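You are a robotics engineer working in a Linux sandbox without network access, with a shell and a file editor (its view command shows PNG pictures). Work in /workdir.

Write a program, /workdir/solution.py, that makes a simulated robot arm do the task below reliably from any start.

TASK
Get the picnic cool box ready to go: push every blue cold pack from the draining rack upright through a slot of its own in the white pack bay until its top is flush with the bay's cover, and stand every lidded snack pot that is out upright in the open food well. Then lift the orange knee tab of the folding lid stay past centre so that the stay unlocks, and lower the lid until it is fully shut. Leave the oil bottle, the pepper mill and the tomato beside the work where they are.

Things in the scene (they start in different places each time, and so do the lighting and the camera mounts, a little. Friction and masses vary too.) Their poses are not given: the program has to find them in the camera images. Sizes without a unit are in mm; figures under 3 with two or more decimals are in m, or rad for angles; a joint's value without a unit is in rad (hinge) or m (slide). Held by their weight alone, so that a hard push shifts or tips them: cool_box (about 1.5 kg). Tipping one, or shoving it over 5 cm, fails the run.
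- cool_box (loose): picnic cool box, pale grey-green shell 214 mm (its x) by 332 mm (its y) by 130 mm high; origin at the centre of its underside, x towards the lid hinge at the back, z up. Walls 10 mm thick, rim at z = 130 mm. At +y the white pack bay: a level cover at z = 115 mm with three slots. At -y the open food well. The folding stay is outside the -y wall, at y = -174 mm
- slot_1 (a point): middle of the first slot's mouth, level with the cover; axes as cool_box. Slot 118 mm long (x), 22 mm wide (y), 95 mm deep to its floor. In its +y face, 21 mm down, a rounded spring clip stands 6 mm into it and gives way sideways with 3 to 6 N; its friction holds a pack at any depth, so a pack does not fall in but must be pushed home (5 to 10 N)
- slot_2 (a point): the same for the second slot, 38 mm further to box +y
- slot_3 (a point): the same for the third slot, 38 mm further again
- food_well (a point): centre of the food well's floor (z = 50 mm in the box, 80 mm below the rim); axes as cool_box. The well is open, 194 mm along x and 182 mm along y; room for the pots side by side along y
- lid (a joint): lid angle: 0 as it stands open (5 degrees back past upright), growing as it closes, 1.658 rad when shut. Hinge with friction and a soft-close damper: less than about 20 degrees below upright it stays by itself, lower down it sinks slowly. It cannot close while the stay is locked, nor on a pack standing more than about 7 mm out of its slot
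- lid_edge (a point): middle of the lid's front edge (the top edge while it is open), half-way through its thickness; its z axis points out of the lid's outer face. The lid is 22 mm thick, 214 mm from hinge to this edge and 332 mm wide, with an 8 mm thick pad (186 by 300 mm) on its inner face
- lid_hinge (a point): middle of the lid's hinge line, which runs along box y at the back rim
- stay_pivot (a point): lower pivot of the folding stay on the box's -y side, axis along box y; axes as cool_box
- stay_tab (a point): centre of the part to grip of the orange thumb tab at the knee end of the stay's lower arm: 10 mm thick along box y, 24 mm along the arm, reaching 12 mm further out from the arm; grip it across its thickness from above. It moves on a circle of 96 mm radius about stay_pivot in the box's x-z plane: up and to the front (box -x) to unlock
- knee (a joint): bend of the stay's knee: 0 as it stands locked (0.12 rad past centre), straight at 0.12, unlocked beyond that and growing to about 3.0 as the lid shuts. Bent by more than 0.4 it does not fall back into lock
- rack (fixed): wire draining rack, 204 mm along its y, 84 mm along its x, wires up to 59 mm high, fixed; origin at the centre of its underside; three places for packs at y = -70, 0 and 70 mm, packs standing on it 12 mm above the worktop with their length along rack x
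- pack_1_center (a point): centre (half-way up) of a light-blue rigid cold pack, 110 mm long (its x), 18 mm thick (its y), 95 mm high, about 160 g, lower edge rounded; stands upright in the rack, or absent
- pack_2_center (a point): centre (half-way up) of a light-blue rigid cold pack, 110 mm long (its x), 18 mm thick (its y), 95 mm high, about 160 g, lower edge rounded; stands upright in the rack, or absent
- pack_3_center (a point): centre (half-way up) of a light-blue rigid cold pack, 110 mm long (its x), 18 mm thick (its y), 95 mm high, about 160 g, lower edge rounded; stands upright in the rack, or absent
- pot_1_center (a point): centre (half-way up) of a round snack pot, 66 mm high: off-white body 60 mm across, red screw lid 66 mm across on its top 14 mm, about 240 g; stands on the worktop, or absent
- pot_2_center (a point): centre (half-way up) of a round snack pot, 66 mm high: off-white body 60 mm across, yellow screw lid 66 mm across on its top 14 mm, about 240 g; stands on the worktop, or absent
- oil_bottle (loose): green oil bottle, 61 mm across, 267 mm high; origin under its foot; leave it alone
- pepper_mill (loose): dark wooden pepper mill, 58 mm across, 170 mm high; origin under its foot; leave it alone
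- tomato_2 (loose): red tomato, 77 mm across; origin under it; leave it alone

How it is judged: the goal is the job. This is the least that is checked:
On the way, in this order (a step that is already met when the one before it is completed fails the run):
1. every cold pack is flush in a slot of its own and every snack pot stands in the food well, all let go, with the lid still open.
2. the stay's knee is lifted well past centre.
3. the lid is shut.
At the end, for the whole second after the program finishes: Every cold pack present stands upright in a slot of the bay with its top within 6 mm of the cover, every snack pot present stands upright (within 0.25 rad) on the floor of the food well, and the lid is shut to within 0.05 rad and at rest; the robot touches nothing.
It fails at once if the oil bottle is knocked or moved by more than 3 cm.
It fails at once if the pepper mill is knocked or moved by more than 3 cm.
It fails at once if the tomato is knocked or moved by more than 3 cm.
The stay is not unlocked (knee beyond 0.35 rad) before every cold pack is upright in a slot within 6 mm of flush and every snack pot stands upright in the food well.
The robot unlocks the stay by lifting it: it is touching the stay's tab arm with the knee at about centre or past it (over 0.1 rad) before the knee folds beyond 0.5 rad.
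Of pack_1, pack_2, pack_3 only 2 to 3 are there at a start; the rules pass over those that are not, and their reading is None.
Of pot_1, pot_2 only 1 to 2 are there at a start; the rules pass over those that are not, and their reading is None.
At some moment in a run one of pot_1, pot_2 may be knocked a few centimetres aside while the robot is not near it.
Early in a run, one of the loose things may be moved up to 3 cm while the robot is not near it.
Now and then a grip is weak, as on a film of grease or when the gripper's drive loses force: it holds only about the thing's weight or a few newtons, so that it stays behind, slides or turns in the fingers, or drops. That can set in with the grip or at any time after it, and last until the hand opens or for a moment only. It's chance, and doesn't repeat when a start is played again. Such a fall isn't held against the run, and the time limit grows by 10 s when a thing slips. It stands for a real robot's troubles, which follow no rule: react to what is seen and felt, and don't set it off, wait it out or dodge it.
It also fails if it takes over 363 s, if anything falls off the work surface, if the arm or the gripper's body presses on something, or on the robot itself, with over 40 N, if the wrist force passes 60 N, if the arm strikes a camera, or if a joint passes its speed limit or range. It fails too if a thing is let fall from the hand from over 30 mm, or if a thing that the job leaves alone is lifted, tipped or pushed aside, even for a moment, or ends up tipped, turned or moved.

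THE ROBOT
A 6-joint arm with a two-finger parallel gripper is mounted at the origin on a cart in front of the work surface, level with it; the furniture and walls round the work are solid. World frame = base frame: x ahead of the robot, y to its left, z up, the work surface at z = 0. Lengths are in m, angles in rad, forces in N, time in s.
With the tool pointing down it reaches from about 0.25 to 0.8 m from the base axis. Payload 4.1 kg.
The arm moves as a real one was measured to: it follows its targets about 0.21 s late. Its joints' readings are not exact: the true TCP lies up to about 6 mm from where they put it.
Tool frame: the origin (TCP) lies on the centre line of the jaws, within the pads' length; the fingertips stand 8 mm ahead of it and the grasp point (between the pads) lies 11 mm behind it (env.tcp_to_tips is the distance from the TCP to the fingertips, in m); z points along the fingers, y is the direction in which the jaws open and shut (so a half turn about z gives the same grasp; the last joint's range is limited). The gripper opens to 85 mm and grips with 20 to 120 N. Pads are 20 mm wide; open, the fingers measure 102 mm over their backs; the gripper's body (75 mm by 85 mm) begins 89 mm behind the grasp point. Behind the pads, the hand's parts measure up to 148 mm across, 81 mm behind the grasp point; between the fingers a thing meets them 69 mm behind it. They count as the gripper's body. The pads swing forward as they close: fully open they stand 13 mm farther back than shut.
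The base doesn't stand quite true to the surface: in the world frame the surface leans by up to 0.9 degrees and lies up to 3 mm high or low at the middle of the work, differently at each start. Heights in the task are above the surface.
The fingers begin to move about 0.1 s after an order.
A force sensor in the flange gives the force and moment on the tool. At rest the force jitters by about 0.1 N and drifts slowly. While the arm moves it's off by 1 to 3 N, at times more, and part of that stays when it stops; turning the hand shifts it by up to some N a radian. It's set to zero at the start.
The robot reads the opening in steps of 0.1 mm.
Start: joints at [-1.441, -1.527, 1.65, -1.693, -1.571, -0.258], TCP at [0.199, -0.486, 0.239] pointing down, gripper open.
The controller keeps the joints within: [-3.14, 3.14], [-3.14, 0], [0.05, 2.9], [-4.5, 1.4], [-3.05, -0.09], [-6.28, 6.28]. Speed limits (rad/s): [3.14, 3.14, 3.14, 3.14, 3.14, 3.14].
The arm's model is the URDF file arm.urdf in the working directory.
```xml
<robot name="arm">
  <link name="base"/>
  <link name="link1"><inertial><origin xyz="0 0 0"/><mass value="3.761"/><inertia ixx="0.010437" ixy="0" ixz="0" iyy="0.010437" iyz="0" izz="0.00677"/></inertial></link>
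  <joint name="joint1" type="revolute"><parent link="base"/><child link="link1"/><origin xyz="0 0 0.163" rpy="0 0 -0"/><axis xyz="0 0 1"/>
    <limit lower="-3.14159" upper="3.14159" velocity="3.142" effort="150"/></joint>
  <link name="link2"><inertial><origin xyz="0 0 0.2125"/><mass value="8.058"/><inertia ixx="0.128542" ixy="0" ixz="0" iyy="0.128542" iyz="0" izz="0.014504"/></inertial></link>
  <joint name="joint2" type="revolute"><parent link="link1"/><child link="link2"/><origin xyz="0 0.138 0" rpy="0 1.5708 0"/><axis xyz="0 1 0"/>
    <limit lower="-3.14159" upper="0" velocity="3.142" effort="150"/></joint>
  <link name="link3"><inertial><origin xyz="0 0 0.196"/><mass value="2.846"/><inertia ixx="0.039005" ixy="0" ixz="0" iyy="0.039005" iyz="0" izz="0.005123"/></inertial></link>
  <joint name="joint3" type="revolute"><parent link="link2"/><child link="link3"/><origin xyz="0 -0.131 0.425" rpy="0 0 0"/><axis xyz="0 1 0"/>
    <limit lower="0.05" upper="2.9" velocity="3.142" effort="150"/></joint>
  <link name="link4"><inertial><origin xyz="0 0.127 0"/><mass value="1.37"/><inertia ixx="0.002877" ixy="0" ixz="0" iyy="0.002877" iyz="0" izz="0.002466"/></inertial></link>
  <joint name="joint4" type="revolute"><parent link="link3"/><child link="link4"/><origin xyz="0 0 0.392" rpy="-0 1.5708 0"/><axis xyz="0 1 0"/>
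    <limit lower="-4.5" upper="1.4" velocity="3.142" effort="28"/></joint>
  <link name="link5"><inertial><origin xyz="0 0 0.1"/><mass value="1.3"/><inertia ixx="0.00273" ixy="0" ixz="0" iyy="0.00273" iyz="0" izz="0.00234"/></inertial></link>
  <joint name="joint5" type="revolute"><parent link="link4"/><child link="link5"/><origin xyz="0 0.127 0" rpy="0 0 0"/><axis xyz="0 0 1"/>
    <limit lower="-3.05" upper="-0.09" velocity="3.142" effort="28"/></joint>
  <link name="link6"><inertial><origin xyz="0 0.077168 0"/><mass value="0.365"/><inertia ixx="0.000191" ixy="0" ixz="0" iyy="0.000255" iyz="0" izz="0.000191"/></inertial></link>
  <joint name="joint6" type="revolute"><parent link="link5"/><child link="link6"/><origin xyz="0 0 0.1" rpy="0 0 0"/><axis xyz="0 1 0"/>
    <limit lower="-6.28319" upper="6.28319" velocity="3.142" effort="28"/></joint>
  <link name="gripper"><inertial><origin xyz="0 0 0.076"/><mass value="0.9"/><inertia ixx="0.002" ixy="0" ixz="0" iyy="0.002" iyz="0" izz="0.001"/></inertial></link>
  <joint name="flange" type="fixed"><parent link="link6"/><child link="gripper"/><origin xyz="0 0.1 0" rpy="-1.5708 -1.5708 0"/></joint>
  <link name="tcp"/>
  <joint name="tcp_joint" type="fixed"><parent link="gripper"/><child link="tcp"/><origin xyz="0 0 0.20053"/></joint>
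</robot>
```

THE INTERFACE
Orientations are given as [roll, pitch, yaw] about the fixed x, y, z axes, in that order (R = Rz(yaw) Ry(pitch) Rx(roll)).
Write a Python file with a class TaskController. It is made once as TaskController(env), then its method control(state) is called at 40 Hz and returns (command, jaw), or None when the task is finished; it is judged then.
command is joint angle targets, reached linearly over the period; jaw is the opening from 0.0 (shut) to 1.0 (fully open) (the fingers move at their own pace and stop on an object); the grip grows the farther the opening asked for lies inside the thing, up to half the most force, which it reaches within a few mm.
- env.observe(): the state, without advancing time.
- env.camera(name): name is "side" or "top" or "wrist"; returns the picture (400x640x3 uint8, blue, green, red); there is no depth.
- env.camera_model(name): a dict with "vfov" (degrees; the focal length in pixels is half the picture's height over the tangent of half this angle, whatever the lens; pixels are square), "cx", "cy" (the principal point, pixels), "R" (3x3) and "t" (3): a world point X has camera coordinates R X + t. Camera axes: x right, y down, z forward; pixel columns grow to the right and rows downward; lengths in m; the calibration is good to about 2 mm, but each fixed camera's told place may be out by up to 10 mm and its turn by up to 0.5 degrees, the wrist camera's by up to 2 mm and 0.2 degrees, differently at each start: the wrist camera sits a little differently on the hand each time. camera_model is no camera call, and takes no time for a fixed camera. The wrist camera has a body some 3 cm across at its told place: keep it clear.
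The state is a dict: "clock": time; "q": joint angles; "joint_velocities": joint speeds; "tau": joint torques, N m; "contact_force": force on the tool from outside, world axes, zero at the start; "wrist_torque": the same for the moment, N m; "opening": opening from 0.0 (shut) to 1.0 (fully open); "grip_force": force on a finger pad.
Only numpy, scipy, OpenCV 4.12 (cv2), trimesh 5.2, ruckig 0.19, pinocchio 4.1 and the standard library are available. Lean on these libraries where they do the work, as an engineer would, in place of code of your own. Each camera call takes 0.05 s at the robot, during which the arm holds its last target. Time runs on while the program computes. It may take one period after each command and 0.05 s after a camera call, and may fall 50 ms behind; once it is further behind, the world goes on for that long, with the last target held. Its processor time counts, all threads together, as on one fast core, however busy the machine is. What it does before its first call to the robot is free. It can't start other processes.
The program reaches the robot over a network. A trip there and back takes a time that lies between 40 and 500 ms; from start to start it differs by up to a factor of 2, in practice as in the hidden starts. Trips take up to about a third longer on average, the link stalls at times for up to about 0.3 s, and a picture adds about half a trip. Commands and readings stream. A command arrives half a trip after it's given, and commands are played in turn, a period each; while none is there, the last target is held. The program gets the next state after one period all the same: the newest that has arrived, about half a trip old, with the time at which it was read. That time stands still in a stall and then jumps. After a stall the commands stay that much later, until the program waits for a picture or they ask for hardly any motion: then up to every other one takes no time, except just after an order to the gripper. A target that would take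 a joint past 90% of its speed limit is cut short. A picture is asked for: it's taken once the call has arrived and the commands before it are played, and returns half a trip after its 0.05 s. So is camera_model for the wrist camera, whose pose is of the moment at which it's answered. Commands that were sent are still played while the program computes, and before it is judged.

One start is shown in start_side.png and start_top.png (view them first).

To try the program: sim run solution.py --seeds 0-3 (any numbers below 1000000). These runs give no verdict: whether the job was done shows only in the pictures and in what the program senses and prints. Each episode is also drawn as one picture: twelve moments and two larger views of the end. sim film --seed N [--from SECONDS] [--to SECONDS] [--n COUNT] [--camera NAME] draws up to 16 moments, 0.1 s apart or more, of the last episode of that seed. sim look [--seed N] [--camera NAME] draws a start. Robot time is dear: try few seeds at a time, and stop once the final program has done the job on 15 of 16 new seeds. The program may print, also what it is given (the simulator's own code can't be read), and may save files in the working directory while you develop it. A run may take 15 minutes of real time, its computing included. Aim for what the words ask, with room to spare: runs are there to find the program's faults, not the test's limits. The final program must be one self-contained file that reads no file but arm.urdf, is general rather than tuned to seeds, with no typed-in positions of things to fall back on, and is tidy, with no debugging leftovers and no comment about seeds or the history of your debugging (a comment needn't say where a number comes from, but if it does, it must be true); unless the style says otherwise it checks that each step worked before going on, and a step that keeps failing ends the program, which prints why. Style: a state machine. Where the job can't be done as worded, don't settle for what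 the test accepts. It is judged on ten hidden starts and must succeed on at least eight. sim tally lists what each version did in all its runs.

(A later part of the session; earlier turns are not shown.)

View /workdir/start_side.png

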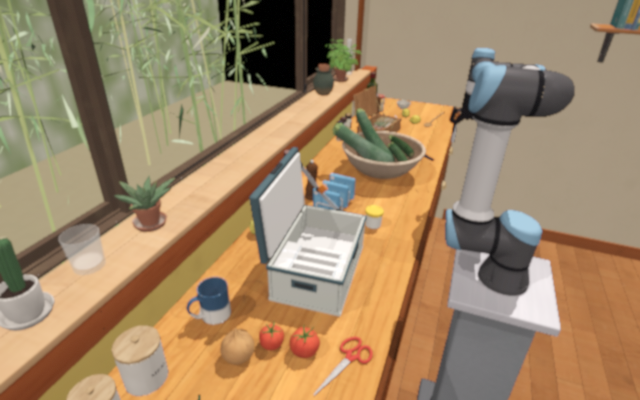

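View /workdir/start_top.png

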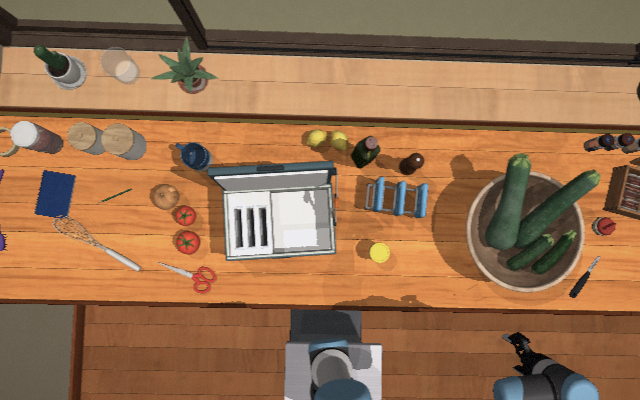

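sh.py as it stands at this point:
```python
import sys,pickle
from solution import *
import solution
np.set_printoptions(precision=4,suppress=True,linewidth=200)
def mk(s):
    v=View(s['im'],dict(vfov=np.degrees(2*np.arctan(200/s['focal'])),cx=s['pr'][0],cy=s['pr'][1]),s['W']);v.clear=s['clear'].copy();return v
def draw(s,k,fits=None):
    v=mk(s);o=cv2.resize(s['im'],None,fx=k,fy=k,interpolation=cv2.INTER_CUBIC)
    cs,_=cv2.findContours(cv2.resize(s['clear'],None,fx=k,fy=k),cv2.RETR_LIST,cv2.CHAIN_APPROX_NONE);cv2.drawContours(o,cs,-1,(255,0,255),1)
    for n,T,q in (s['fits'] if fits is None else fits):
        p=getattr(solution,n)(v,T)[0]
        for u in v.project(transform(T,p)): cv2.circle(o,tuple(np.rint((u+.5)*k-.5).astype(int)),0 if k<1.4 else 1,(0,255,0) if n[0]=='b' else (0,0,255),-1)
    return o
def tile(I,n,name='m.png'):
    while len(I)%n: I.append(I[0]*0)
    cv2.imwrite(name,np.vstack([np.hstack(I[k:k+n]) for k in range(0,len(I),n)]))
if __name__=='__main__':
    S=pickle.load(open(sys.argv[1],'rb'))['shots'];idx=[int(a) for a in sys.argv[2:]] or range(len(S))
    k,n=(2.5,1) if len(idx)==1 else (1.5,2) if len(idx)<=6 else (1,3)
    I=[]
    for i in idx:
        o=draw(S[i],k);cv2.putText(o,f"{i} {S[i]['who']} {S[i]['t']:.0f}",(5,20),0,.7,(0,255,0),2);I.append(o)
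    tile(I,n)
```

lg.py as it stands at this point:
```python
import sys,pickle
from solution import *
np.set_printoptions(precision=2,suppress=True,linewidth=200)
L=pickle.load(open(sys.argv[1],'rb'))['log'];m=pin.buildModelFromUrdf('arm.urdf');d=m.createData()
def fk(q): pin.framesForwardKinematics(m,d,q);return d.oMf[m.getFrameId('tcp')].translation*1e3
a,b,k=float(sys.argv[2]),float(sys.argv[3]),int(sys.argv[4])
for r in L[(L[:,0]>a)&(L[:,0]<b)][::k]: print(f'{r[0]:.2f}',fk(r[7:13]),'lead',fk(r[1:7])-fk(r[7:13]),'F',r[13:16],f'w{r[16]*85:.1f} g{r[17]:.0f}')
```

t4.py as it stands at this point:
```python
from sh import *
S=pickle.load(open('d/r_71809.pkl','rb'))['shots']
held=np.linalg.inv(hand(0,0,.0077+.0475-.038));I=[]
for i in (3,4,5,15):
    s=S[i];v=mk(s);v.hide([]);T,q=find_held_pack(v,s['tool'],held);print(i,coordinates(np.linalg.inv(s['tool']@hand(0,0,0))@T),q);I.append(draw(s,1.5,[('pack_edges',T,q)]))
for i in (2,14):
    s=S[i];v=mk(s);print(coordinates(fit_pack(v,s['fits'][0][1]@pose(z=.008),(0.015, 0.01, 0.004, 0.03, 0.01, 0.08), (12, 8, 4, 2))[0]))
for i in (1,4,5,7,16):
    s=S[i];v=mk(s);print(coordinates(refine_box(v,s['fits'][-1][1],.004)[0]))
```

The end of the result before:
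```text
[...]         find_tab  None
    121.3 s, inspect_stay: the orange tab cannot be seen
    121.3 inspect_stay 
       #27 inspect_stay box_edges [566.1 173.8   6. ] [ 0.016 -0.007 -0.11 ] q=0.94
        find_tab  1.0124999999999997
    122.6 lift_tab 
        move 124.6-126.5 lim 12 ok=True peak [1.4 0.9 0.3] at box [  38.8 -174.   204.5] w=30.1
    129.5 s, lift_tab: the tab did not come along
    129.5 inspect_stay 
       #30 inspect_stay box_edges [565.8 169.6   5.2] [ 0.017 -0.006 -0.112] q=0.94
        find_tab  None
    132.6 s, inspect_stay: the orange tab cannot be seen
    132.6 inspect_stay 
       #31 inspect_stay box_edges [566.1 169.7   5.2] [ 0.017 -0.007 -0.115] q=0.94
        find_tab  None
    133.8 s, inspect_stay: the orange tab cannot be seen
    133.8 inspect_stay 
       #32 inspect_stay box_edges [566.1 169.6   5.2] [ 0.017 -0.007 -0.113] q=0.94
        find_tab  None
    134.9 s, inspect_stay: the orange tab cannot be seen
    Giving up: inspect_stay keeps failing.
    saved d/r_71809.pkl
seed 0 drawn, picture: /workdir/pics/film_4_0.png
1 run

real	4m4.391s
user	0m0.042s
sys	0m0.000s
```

```bash
cd /workdir; python sh.py d/r_71809.pkl 5 6 14 15 16 17 18 20 25 27 28 29; cp m.png m1.png; python sh.py d/r_71809.pkl 5 9 27 28 29 30;  python lg.py d/r_71809.pkl 126.3 129 4; python lg.py d/r_71809.pkl 84.5 86.5 4
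```

View /workdir/m1.png

View /workdir/m.png

```text
126.33 [583.75  -6.39 208.46] lead [ 0.21 -0.01 -0.59] F [  5.02 -13.41   2.33] w30.1 g0
126.42 [583.87  -6.39 208.12] lead [ 0.09 -0.01 -0.25] F [  4.56 -13.11   2.3 ] w30.1 g0
126.52 [583.92  -6.39 207.96] lead [ 0.04 -0.01 -0.09] F [  4.74 -13.2    2.15] w30.1 g0
126.62 [583.94  -6.4  207.9 ] lead [ 0.02 -0.01 -0.03] F [  4.9  -13.29   1.9 ] w30.1 g0
126.72 [583.95  -6.4  207.88] lead [ 0.01 -0.   -0.01] F [  4.88 -13.12   1.95] w30.1 g0
126.83 [583.95  -6.4  207.87] lead [ 0. -0. -0.] F [  4.86 -13.03   2.16] w20.4 g0
126.92 [584.14  -6.11 208.22] lead [-0.18 -0.29 -0.35] F [  1.91 -10.4    8.01] w6.2 g48
127.03 [584.11  -6.12 208.3 ] lead [-0.16 -0.28 -0.43] F [ 2.71 -9.95  6.51] w5.1 g62
127.11 [584.12  -6.12 208.31] lead [-0.16 -0.28 -0.44] F [  2.56 -10.11   6.25] w5.1 g62
127.22 [584.11  -6.12 208.31] lead [-0.16 -0.28 -0.44] F [  2.97 -10.05   6.46] w5.1 g62
127.31 [584.11  -6.12 208.31] lead [-0.16 -0.28 -0.44] F [ 2.7  -9.82  6.49] w5.1 g62
127.67 [584.11  -6.12 208.31] lead [-0.16 -0.29 -0.44] F [  2.96 -10.05   6.25] w5.1 g62
127.75 [584.12  -6.12 208.31] lead [-0.16 -0.28 -0.44] F [ 2.78 -9.86  6.46] w5.1 g62
127.85 [584.03  -6.17 208.08] lead [-0.07 -0.23 -0.21] F [  4.92 -13.19   1.45] w12.3 g0
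127.97 [583.95  -6.39 207.88] lead [ 0.   -0.02 -0.01] F [  4.83 -13.07   1.86] w29.5 g0
128.07 [583.95  -6.4  207.87] lead [-0.02  0.    0.05] F [  4.82 -13.04   1.88] w30.1 g0
128.17 [583.95  -6.4  207.86] lead [-0.51  0.03  1.72] F [  4.83 -12.92   1.88] w30.1 g0
128.28 [583.95  -6.4  207.88] lead [-2.28  0.13  7.67] F [  4.92 -13.     1.96] w30.1 g0
128.36 [583.82  -6.4  208.12] lead [-4.86  0.29 16.52] F [  5.12 -13.13   1.85] w30.1 g0
128.47 [583.06  -6.36 210.49] lead [-6.95  0.41 23.73] F [  4.94 -12.78   1.85] w30.1 g0
128.57 [581.69  -6.28 215.2 ] lead [-8.43  0.49 28.61] F [  5.58 -12.74   0.84] w30.1 g0
128.67 [579.56  -6.17 222.68] lead [-9.13  0.54 30.66] F [  5.44 -12.79   1.71] w30.1 g0
128.77 [577.04  -6.03 231.42] lead [-8.98  0.54 29.84] F [  5.5  -13.74   1.7 ] w30.1 g0
128.86 [574.56  -5.9  239.87] lead [-7.58  0.47 25.01] F [  4.42 -13.44   0.88] w30.1 g0
128.97 [571.67  -5.74 249.78] lead [-4.82  0.31 15.59] F [  4.94 -13.21   1.98] w30.1 g0
84.52 [ 449.95 -172.88   28.01] lead [ 0.   -0.   -0.12] F [  4.87 -12.97   0.33] w84.9 g0
84.62 [ 449.95 -172.89   27.93] lead [ 0.01  0.   -0.04] F [  4.68 -12.9    0.33] w84.9 g0
84.72 [ 449.95 -172.88   27.9 ] lead [ 0.   -0.   -0.02] F [  4.57 -13.05   0.33] w84.9 g0
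84.83 [ 449.96 -172.89   27.9 ] lead [-0.    0.   -0.01] F [  4.84 -13.13  -0.03] w79.1 g0
84.91 [ 449.95 -172.88   27.88] lead [ 0. -0.  0.] F [  4.72 -12.92  -0.12] w66.7 g0
85.02 [ 450.45 -173.17   28.53] lead [-0.5   0.29 -0.65] F [  3.44 -12.59  10.9 ] w63.2 g64
85.12 [ 450.45 -173.18   28.53] lead [-0.5   0.29 -0.65] F [  3.34 -12.46  10.9 ] w63.2 g64
85.22 [ 450.45 -173.17   28.53] lead [-0.49  0.28 -0.64] F [  3.61 -12.56  10.99] w63.2 g64
85.56 [ 450.45 -173.17   28.53] lead [-0.5   0.29 -0.64] F [  3.56 -12.77  10.6 ] w63.2 g64
85.65 [ 450.45 -173.17   28.53] lead [-0.5   0.28 -0.37] F [  3.4  -12.98  10.72] w63.2 g64
85.75 [ 450.45 -173.17   28.53] lead [-0.49  0.29  3.16] F [  3.6  -12.57  10.83] w63.2 g64
85.85 [ 450.44 -173.17   28.55] lead [-0.49  0.28 14.13] F [  4.63 -13.33   8.24] w63.2 g64
85.96 [ 449.92 -172.85   29.01] lead [ 0.04 -0.04 32.15] F [  4.69 -13.08  -2.89] w63.1 g66
86.05 [ 449.68 -172.7    32.56] lead [ 0.27 -0.19 50.32] F [  4.52 -12.98  -3.87] w63.1 g66
86.16 [ 449.75 -172.75   43.26] lead [ 0.2  -0.13 61.62] F [  4.96 -12.88  -4.46] w63.1 g66
86.25 [ 449.99 -172.92   57.59] lead [-0.04  0.04 69.3 ] F [  4.55 -13.39  -3.05] w63.1 g66
86.36 [ 450.29 -173.14   78.37] lead [-0.34  0.26 70.52] F [  5.39 -12.78  -2.44] w63.1 g66
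86.46 [ 450.48 -173.27   99.27] lead [-0.42  1.21 70.77] F [  4.9  -13.13  -2.51] w63.1 g66
```

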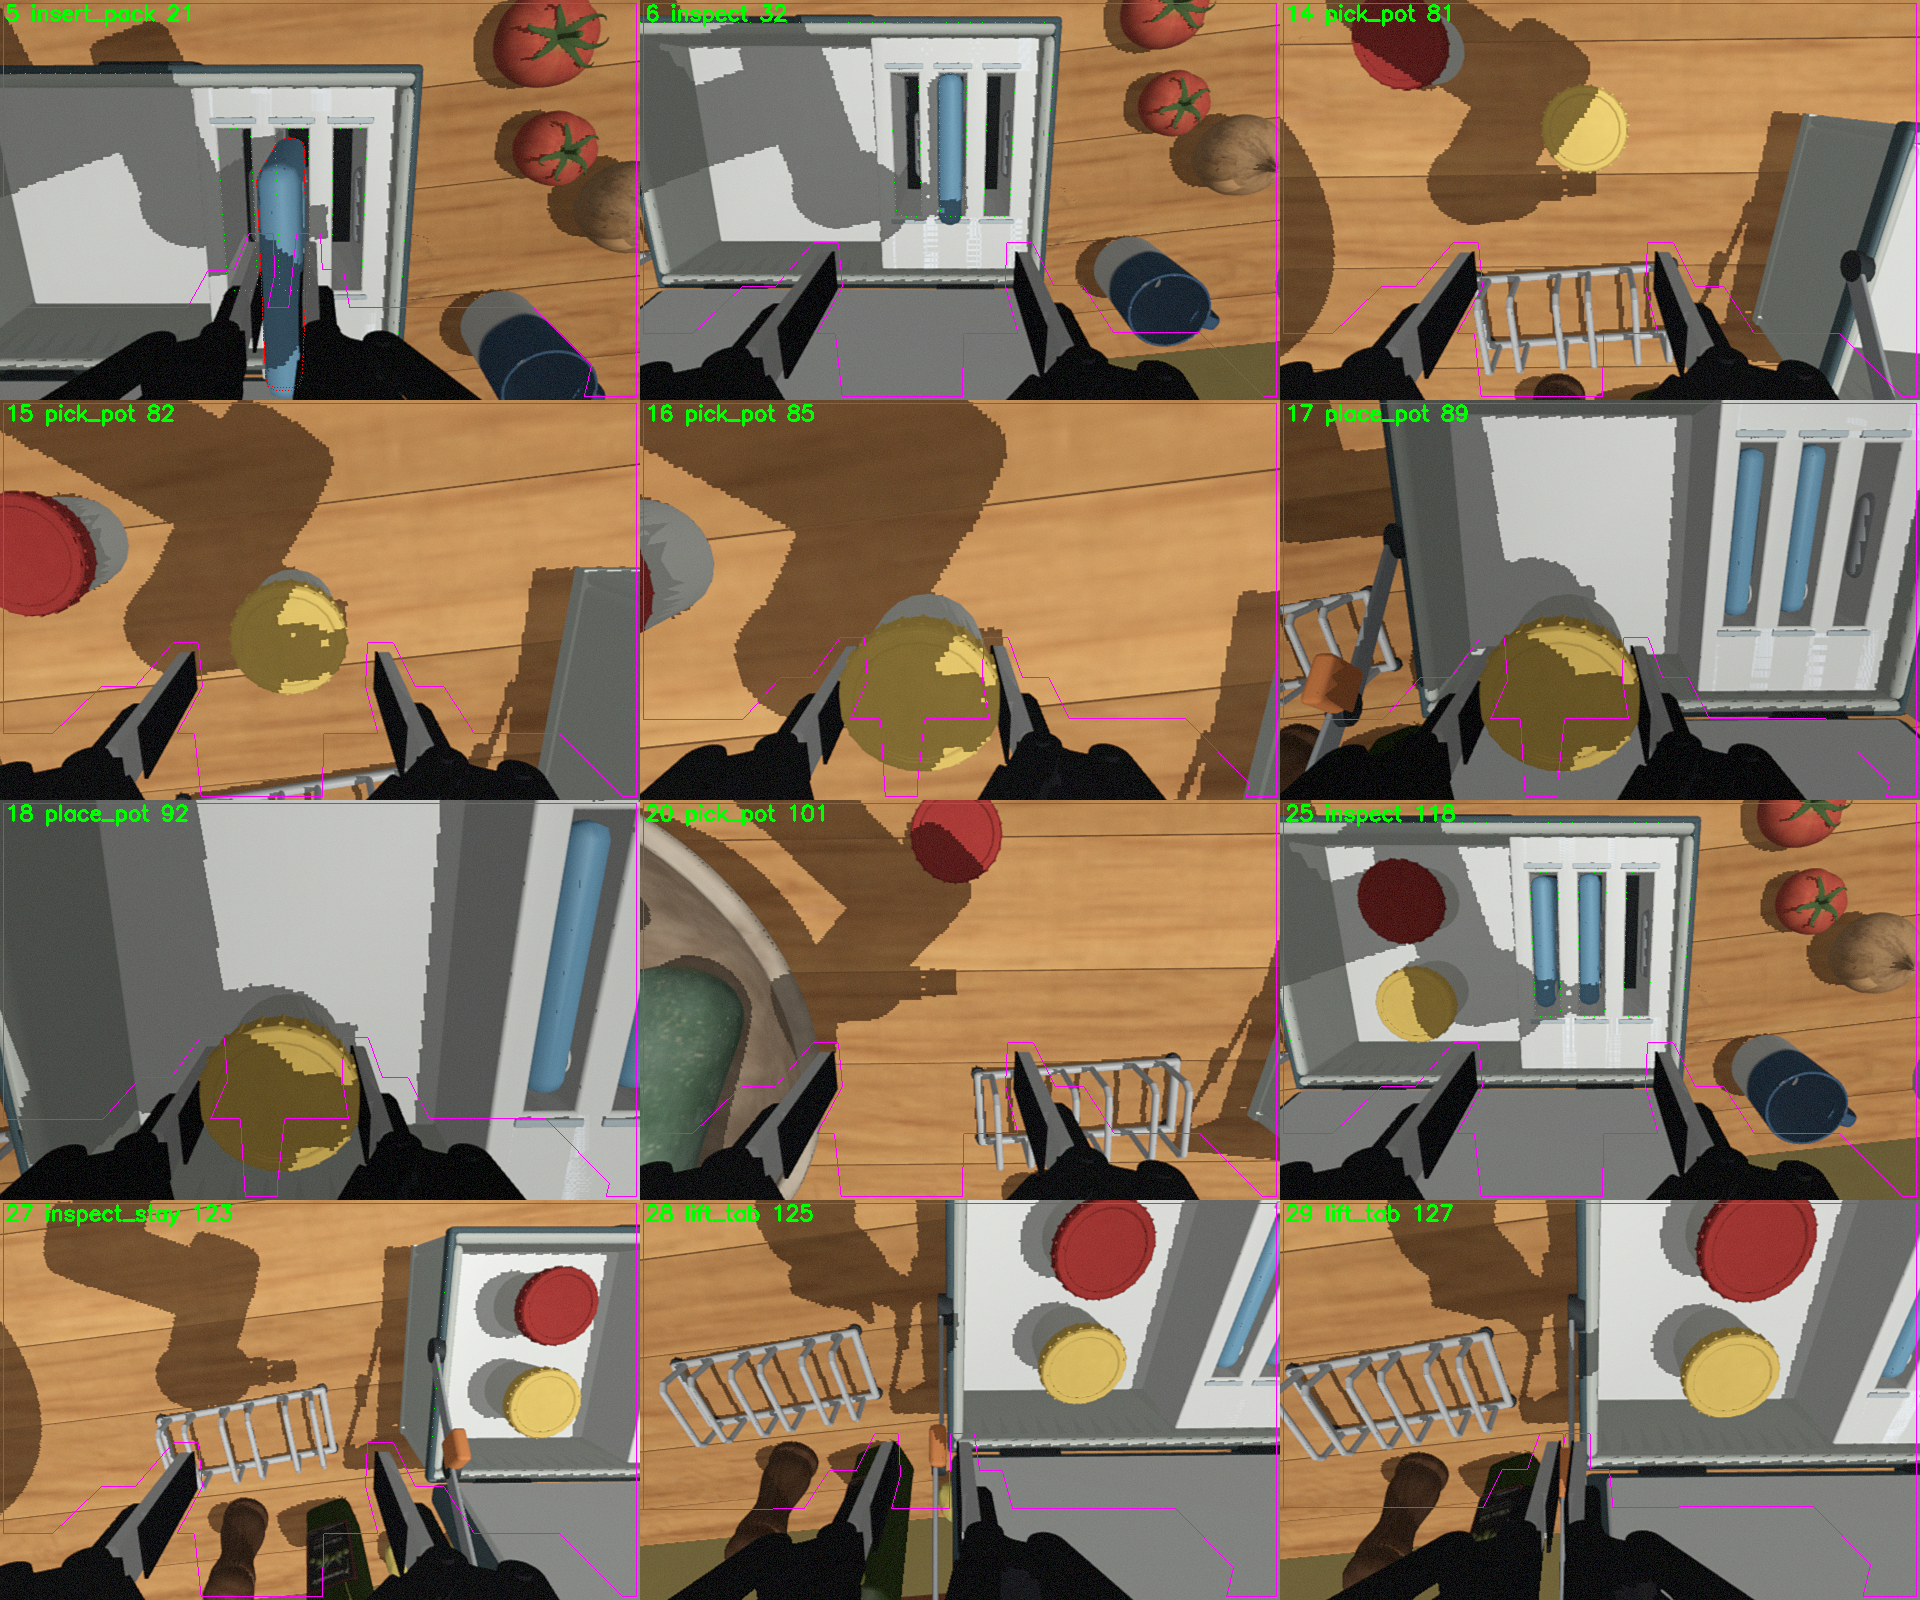

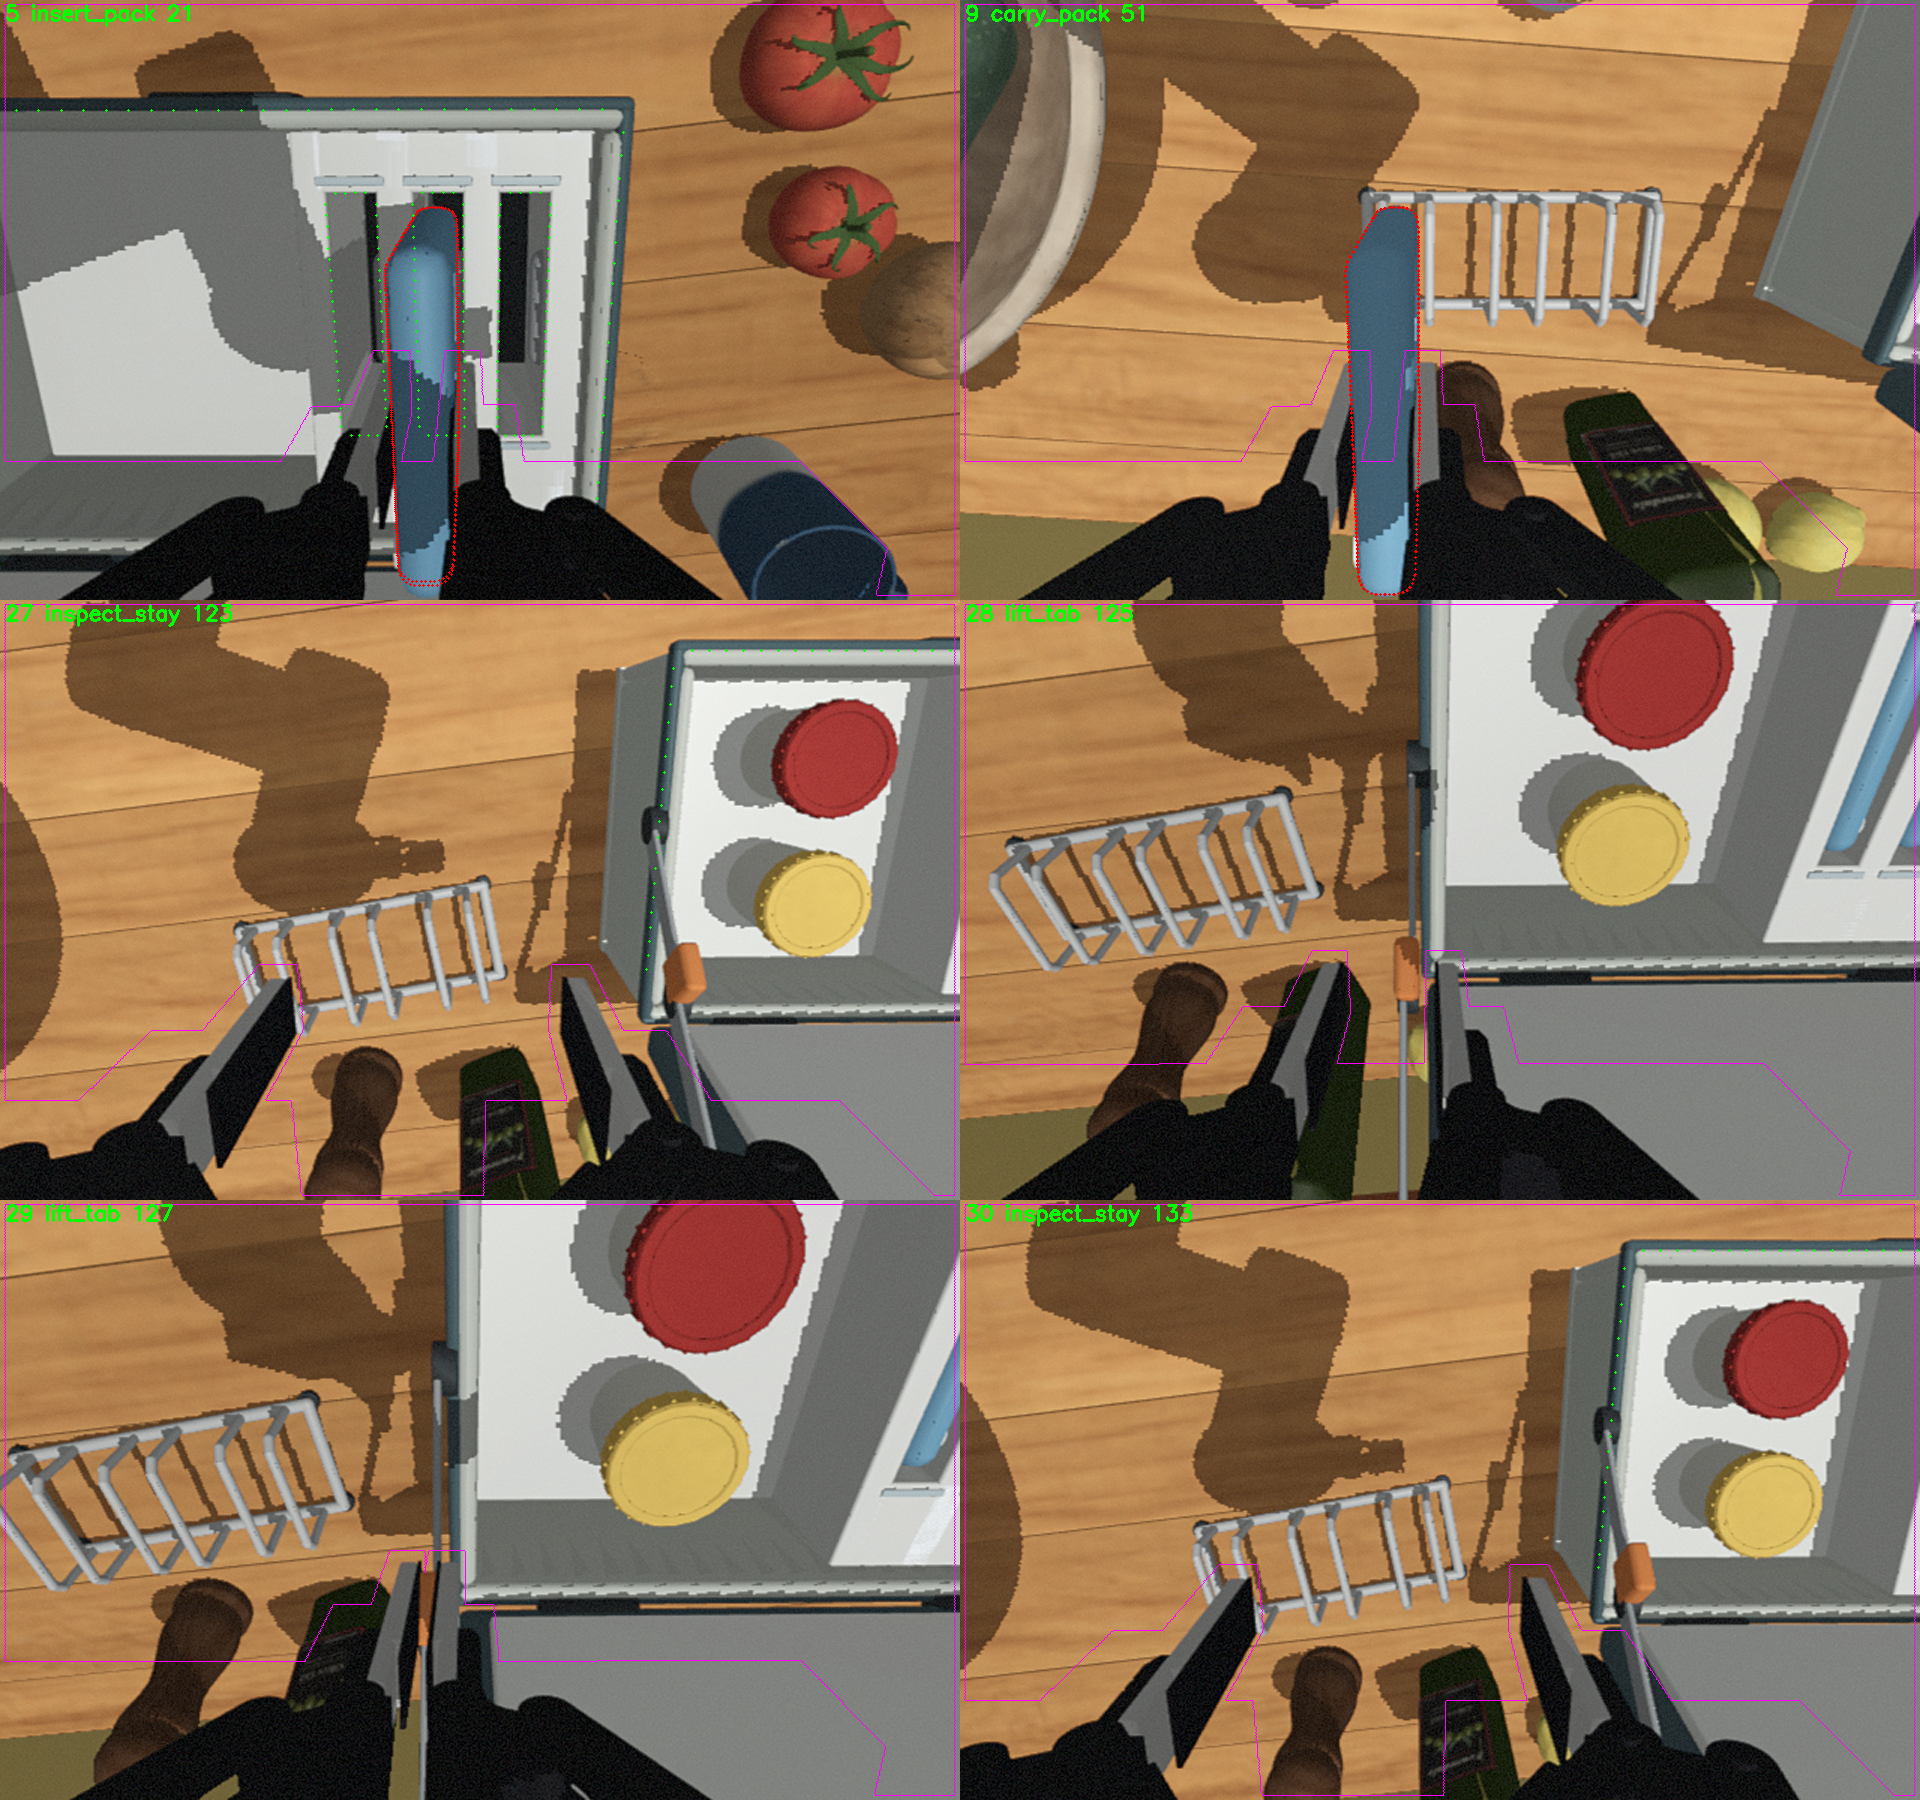

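```bash
cd /workdir; cp d/r_71809.pkl d/s0b.pkl; cat > t4.py <<'E'
from sh import *
S=pickle.load(open('d/s0b.pkl','rb'))['shots']
held=np.linalg.inv(hand(0,0,.0077+.0475-.038));I=[]
for r,h in itertools.product((.005,.007,.008),(.008,.0085,.009)):
    solution.PACK_ROUNDING=r;solution.PACK_HALF[1]=h;solution.PACK_CLOUD=pack_cloud();R=[]
    for i in (3,4,5,9,10,11):
        s=S[i];v=mk(s);v.hide([]);T,q=fit_pack(v,s['tool']@held,(0.004, 0.002, 0.004, 0.004, 0.02, 0.004), (6, 3, 2));R.append([*coordinates(np.linalg.inv(s['tool']@hand(0,0,0))@T)*1e3,q])
    print(r,h,np.mean(R,0).round(2),np.std(R,0).round(2))
for i in (17,23,27,28):
    s=S[i];v=mk(s);T,q=refine_box(v,S[25]['fits'][0][1],.008);print(i,coordinates(T),q,transform(T,[.048,-.174,.198]))
    I.append(draw(s,4,[('box_edges',T,q)])[:1200,[0,0,1400,1000][len(I)]:][:,:800])
tile(I[1:],3)
E
python t4.py
```

View /workdir/m.png

```text
0.005 0.008 [  1.69  -0.15 -17.59   0.15  11.84  -0.77   0.62] [0.2  0.12 0.41 1.28 0.82 1.22 0.01]
0.005 0.0085 [  1.22   0.8  -16.78   6.82   6.19   1.16   0.67] [0.3  0.1  0.47 1.1  2.71 1.16 0.02]
0.005 0.009 [  1.97   0.84 -17.99   0.48   5.92   1.97   0.64] [0.21 0.06 0.37 0.48 1.26 1.12 0.02]
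0.007 0.008 [  0.49  -0.21 -15.86   0.16   7.51  -0.01   0.61] [0.27 0.15 1.5  1.67 2.42 0.86 0.01]
0.007 0.0085 [ -0.07   0.78 -14.64   6.51   1.56   1.64   0.66] [0.37 0.24 1.28 0.97 3.3  0.7  0.06]
0.007 0.009 [  0.61   0.84 -15.97   0.9    3.4    1.7    0.68] [0.4  0.2  1.65 1.04 2.47 0.54 0.02]
0.008 0.008 [ -0.1   -0.31 -16.19   2.77   4.61  -0.44   0.62] [0.24 0.11 0.87 0.75 4.14 1.1  0.03]
0.008 0.0085 [ -0.57   0.59 -14.39   5.57   2.43   0.2    0.6 ] [0.13 0.16 0.69 0.75 2.49 1.8  0.05]
0.008 0.009 [ -0.01   0.75 -16.     2.71   0.86   1.21   0.66] [0.31 0.12 1.02 0.76 3.85 1.2  0.02]
17 [ 0.5695  0.1785  0.0065  0.0107 -0.0081 -0.1099] 0.9836065573770492 [ 0.5963 -0.0017  0.203 ]
23 [ 0.5691  0.18    0.0065  0.0101 -0.0025 -0.1078] 0.9692307692307692 [ 0.5974 -0.0001  0.2028]
27 [ 0.5668  0.1782  0.0067  0.0147 -0.0061 -0.1122] 0.9142857142857143 [ 0.5935 -0.0028  0.2024]
28 [ 0.5748  0.1771  0.0053  0.0108 -0.0057 -0.1121] 0.9861111111111112 [ 0.6017 -0.0031  0.2017]
```

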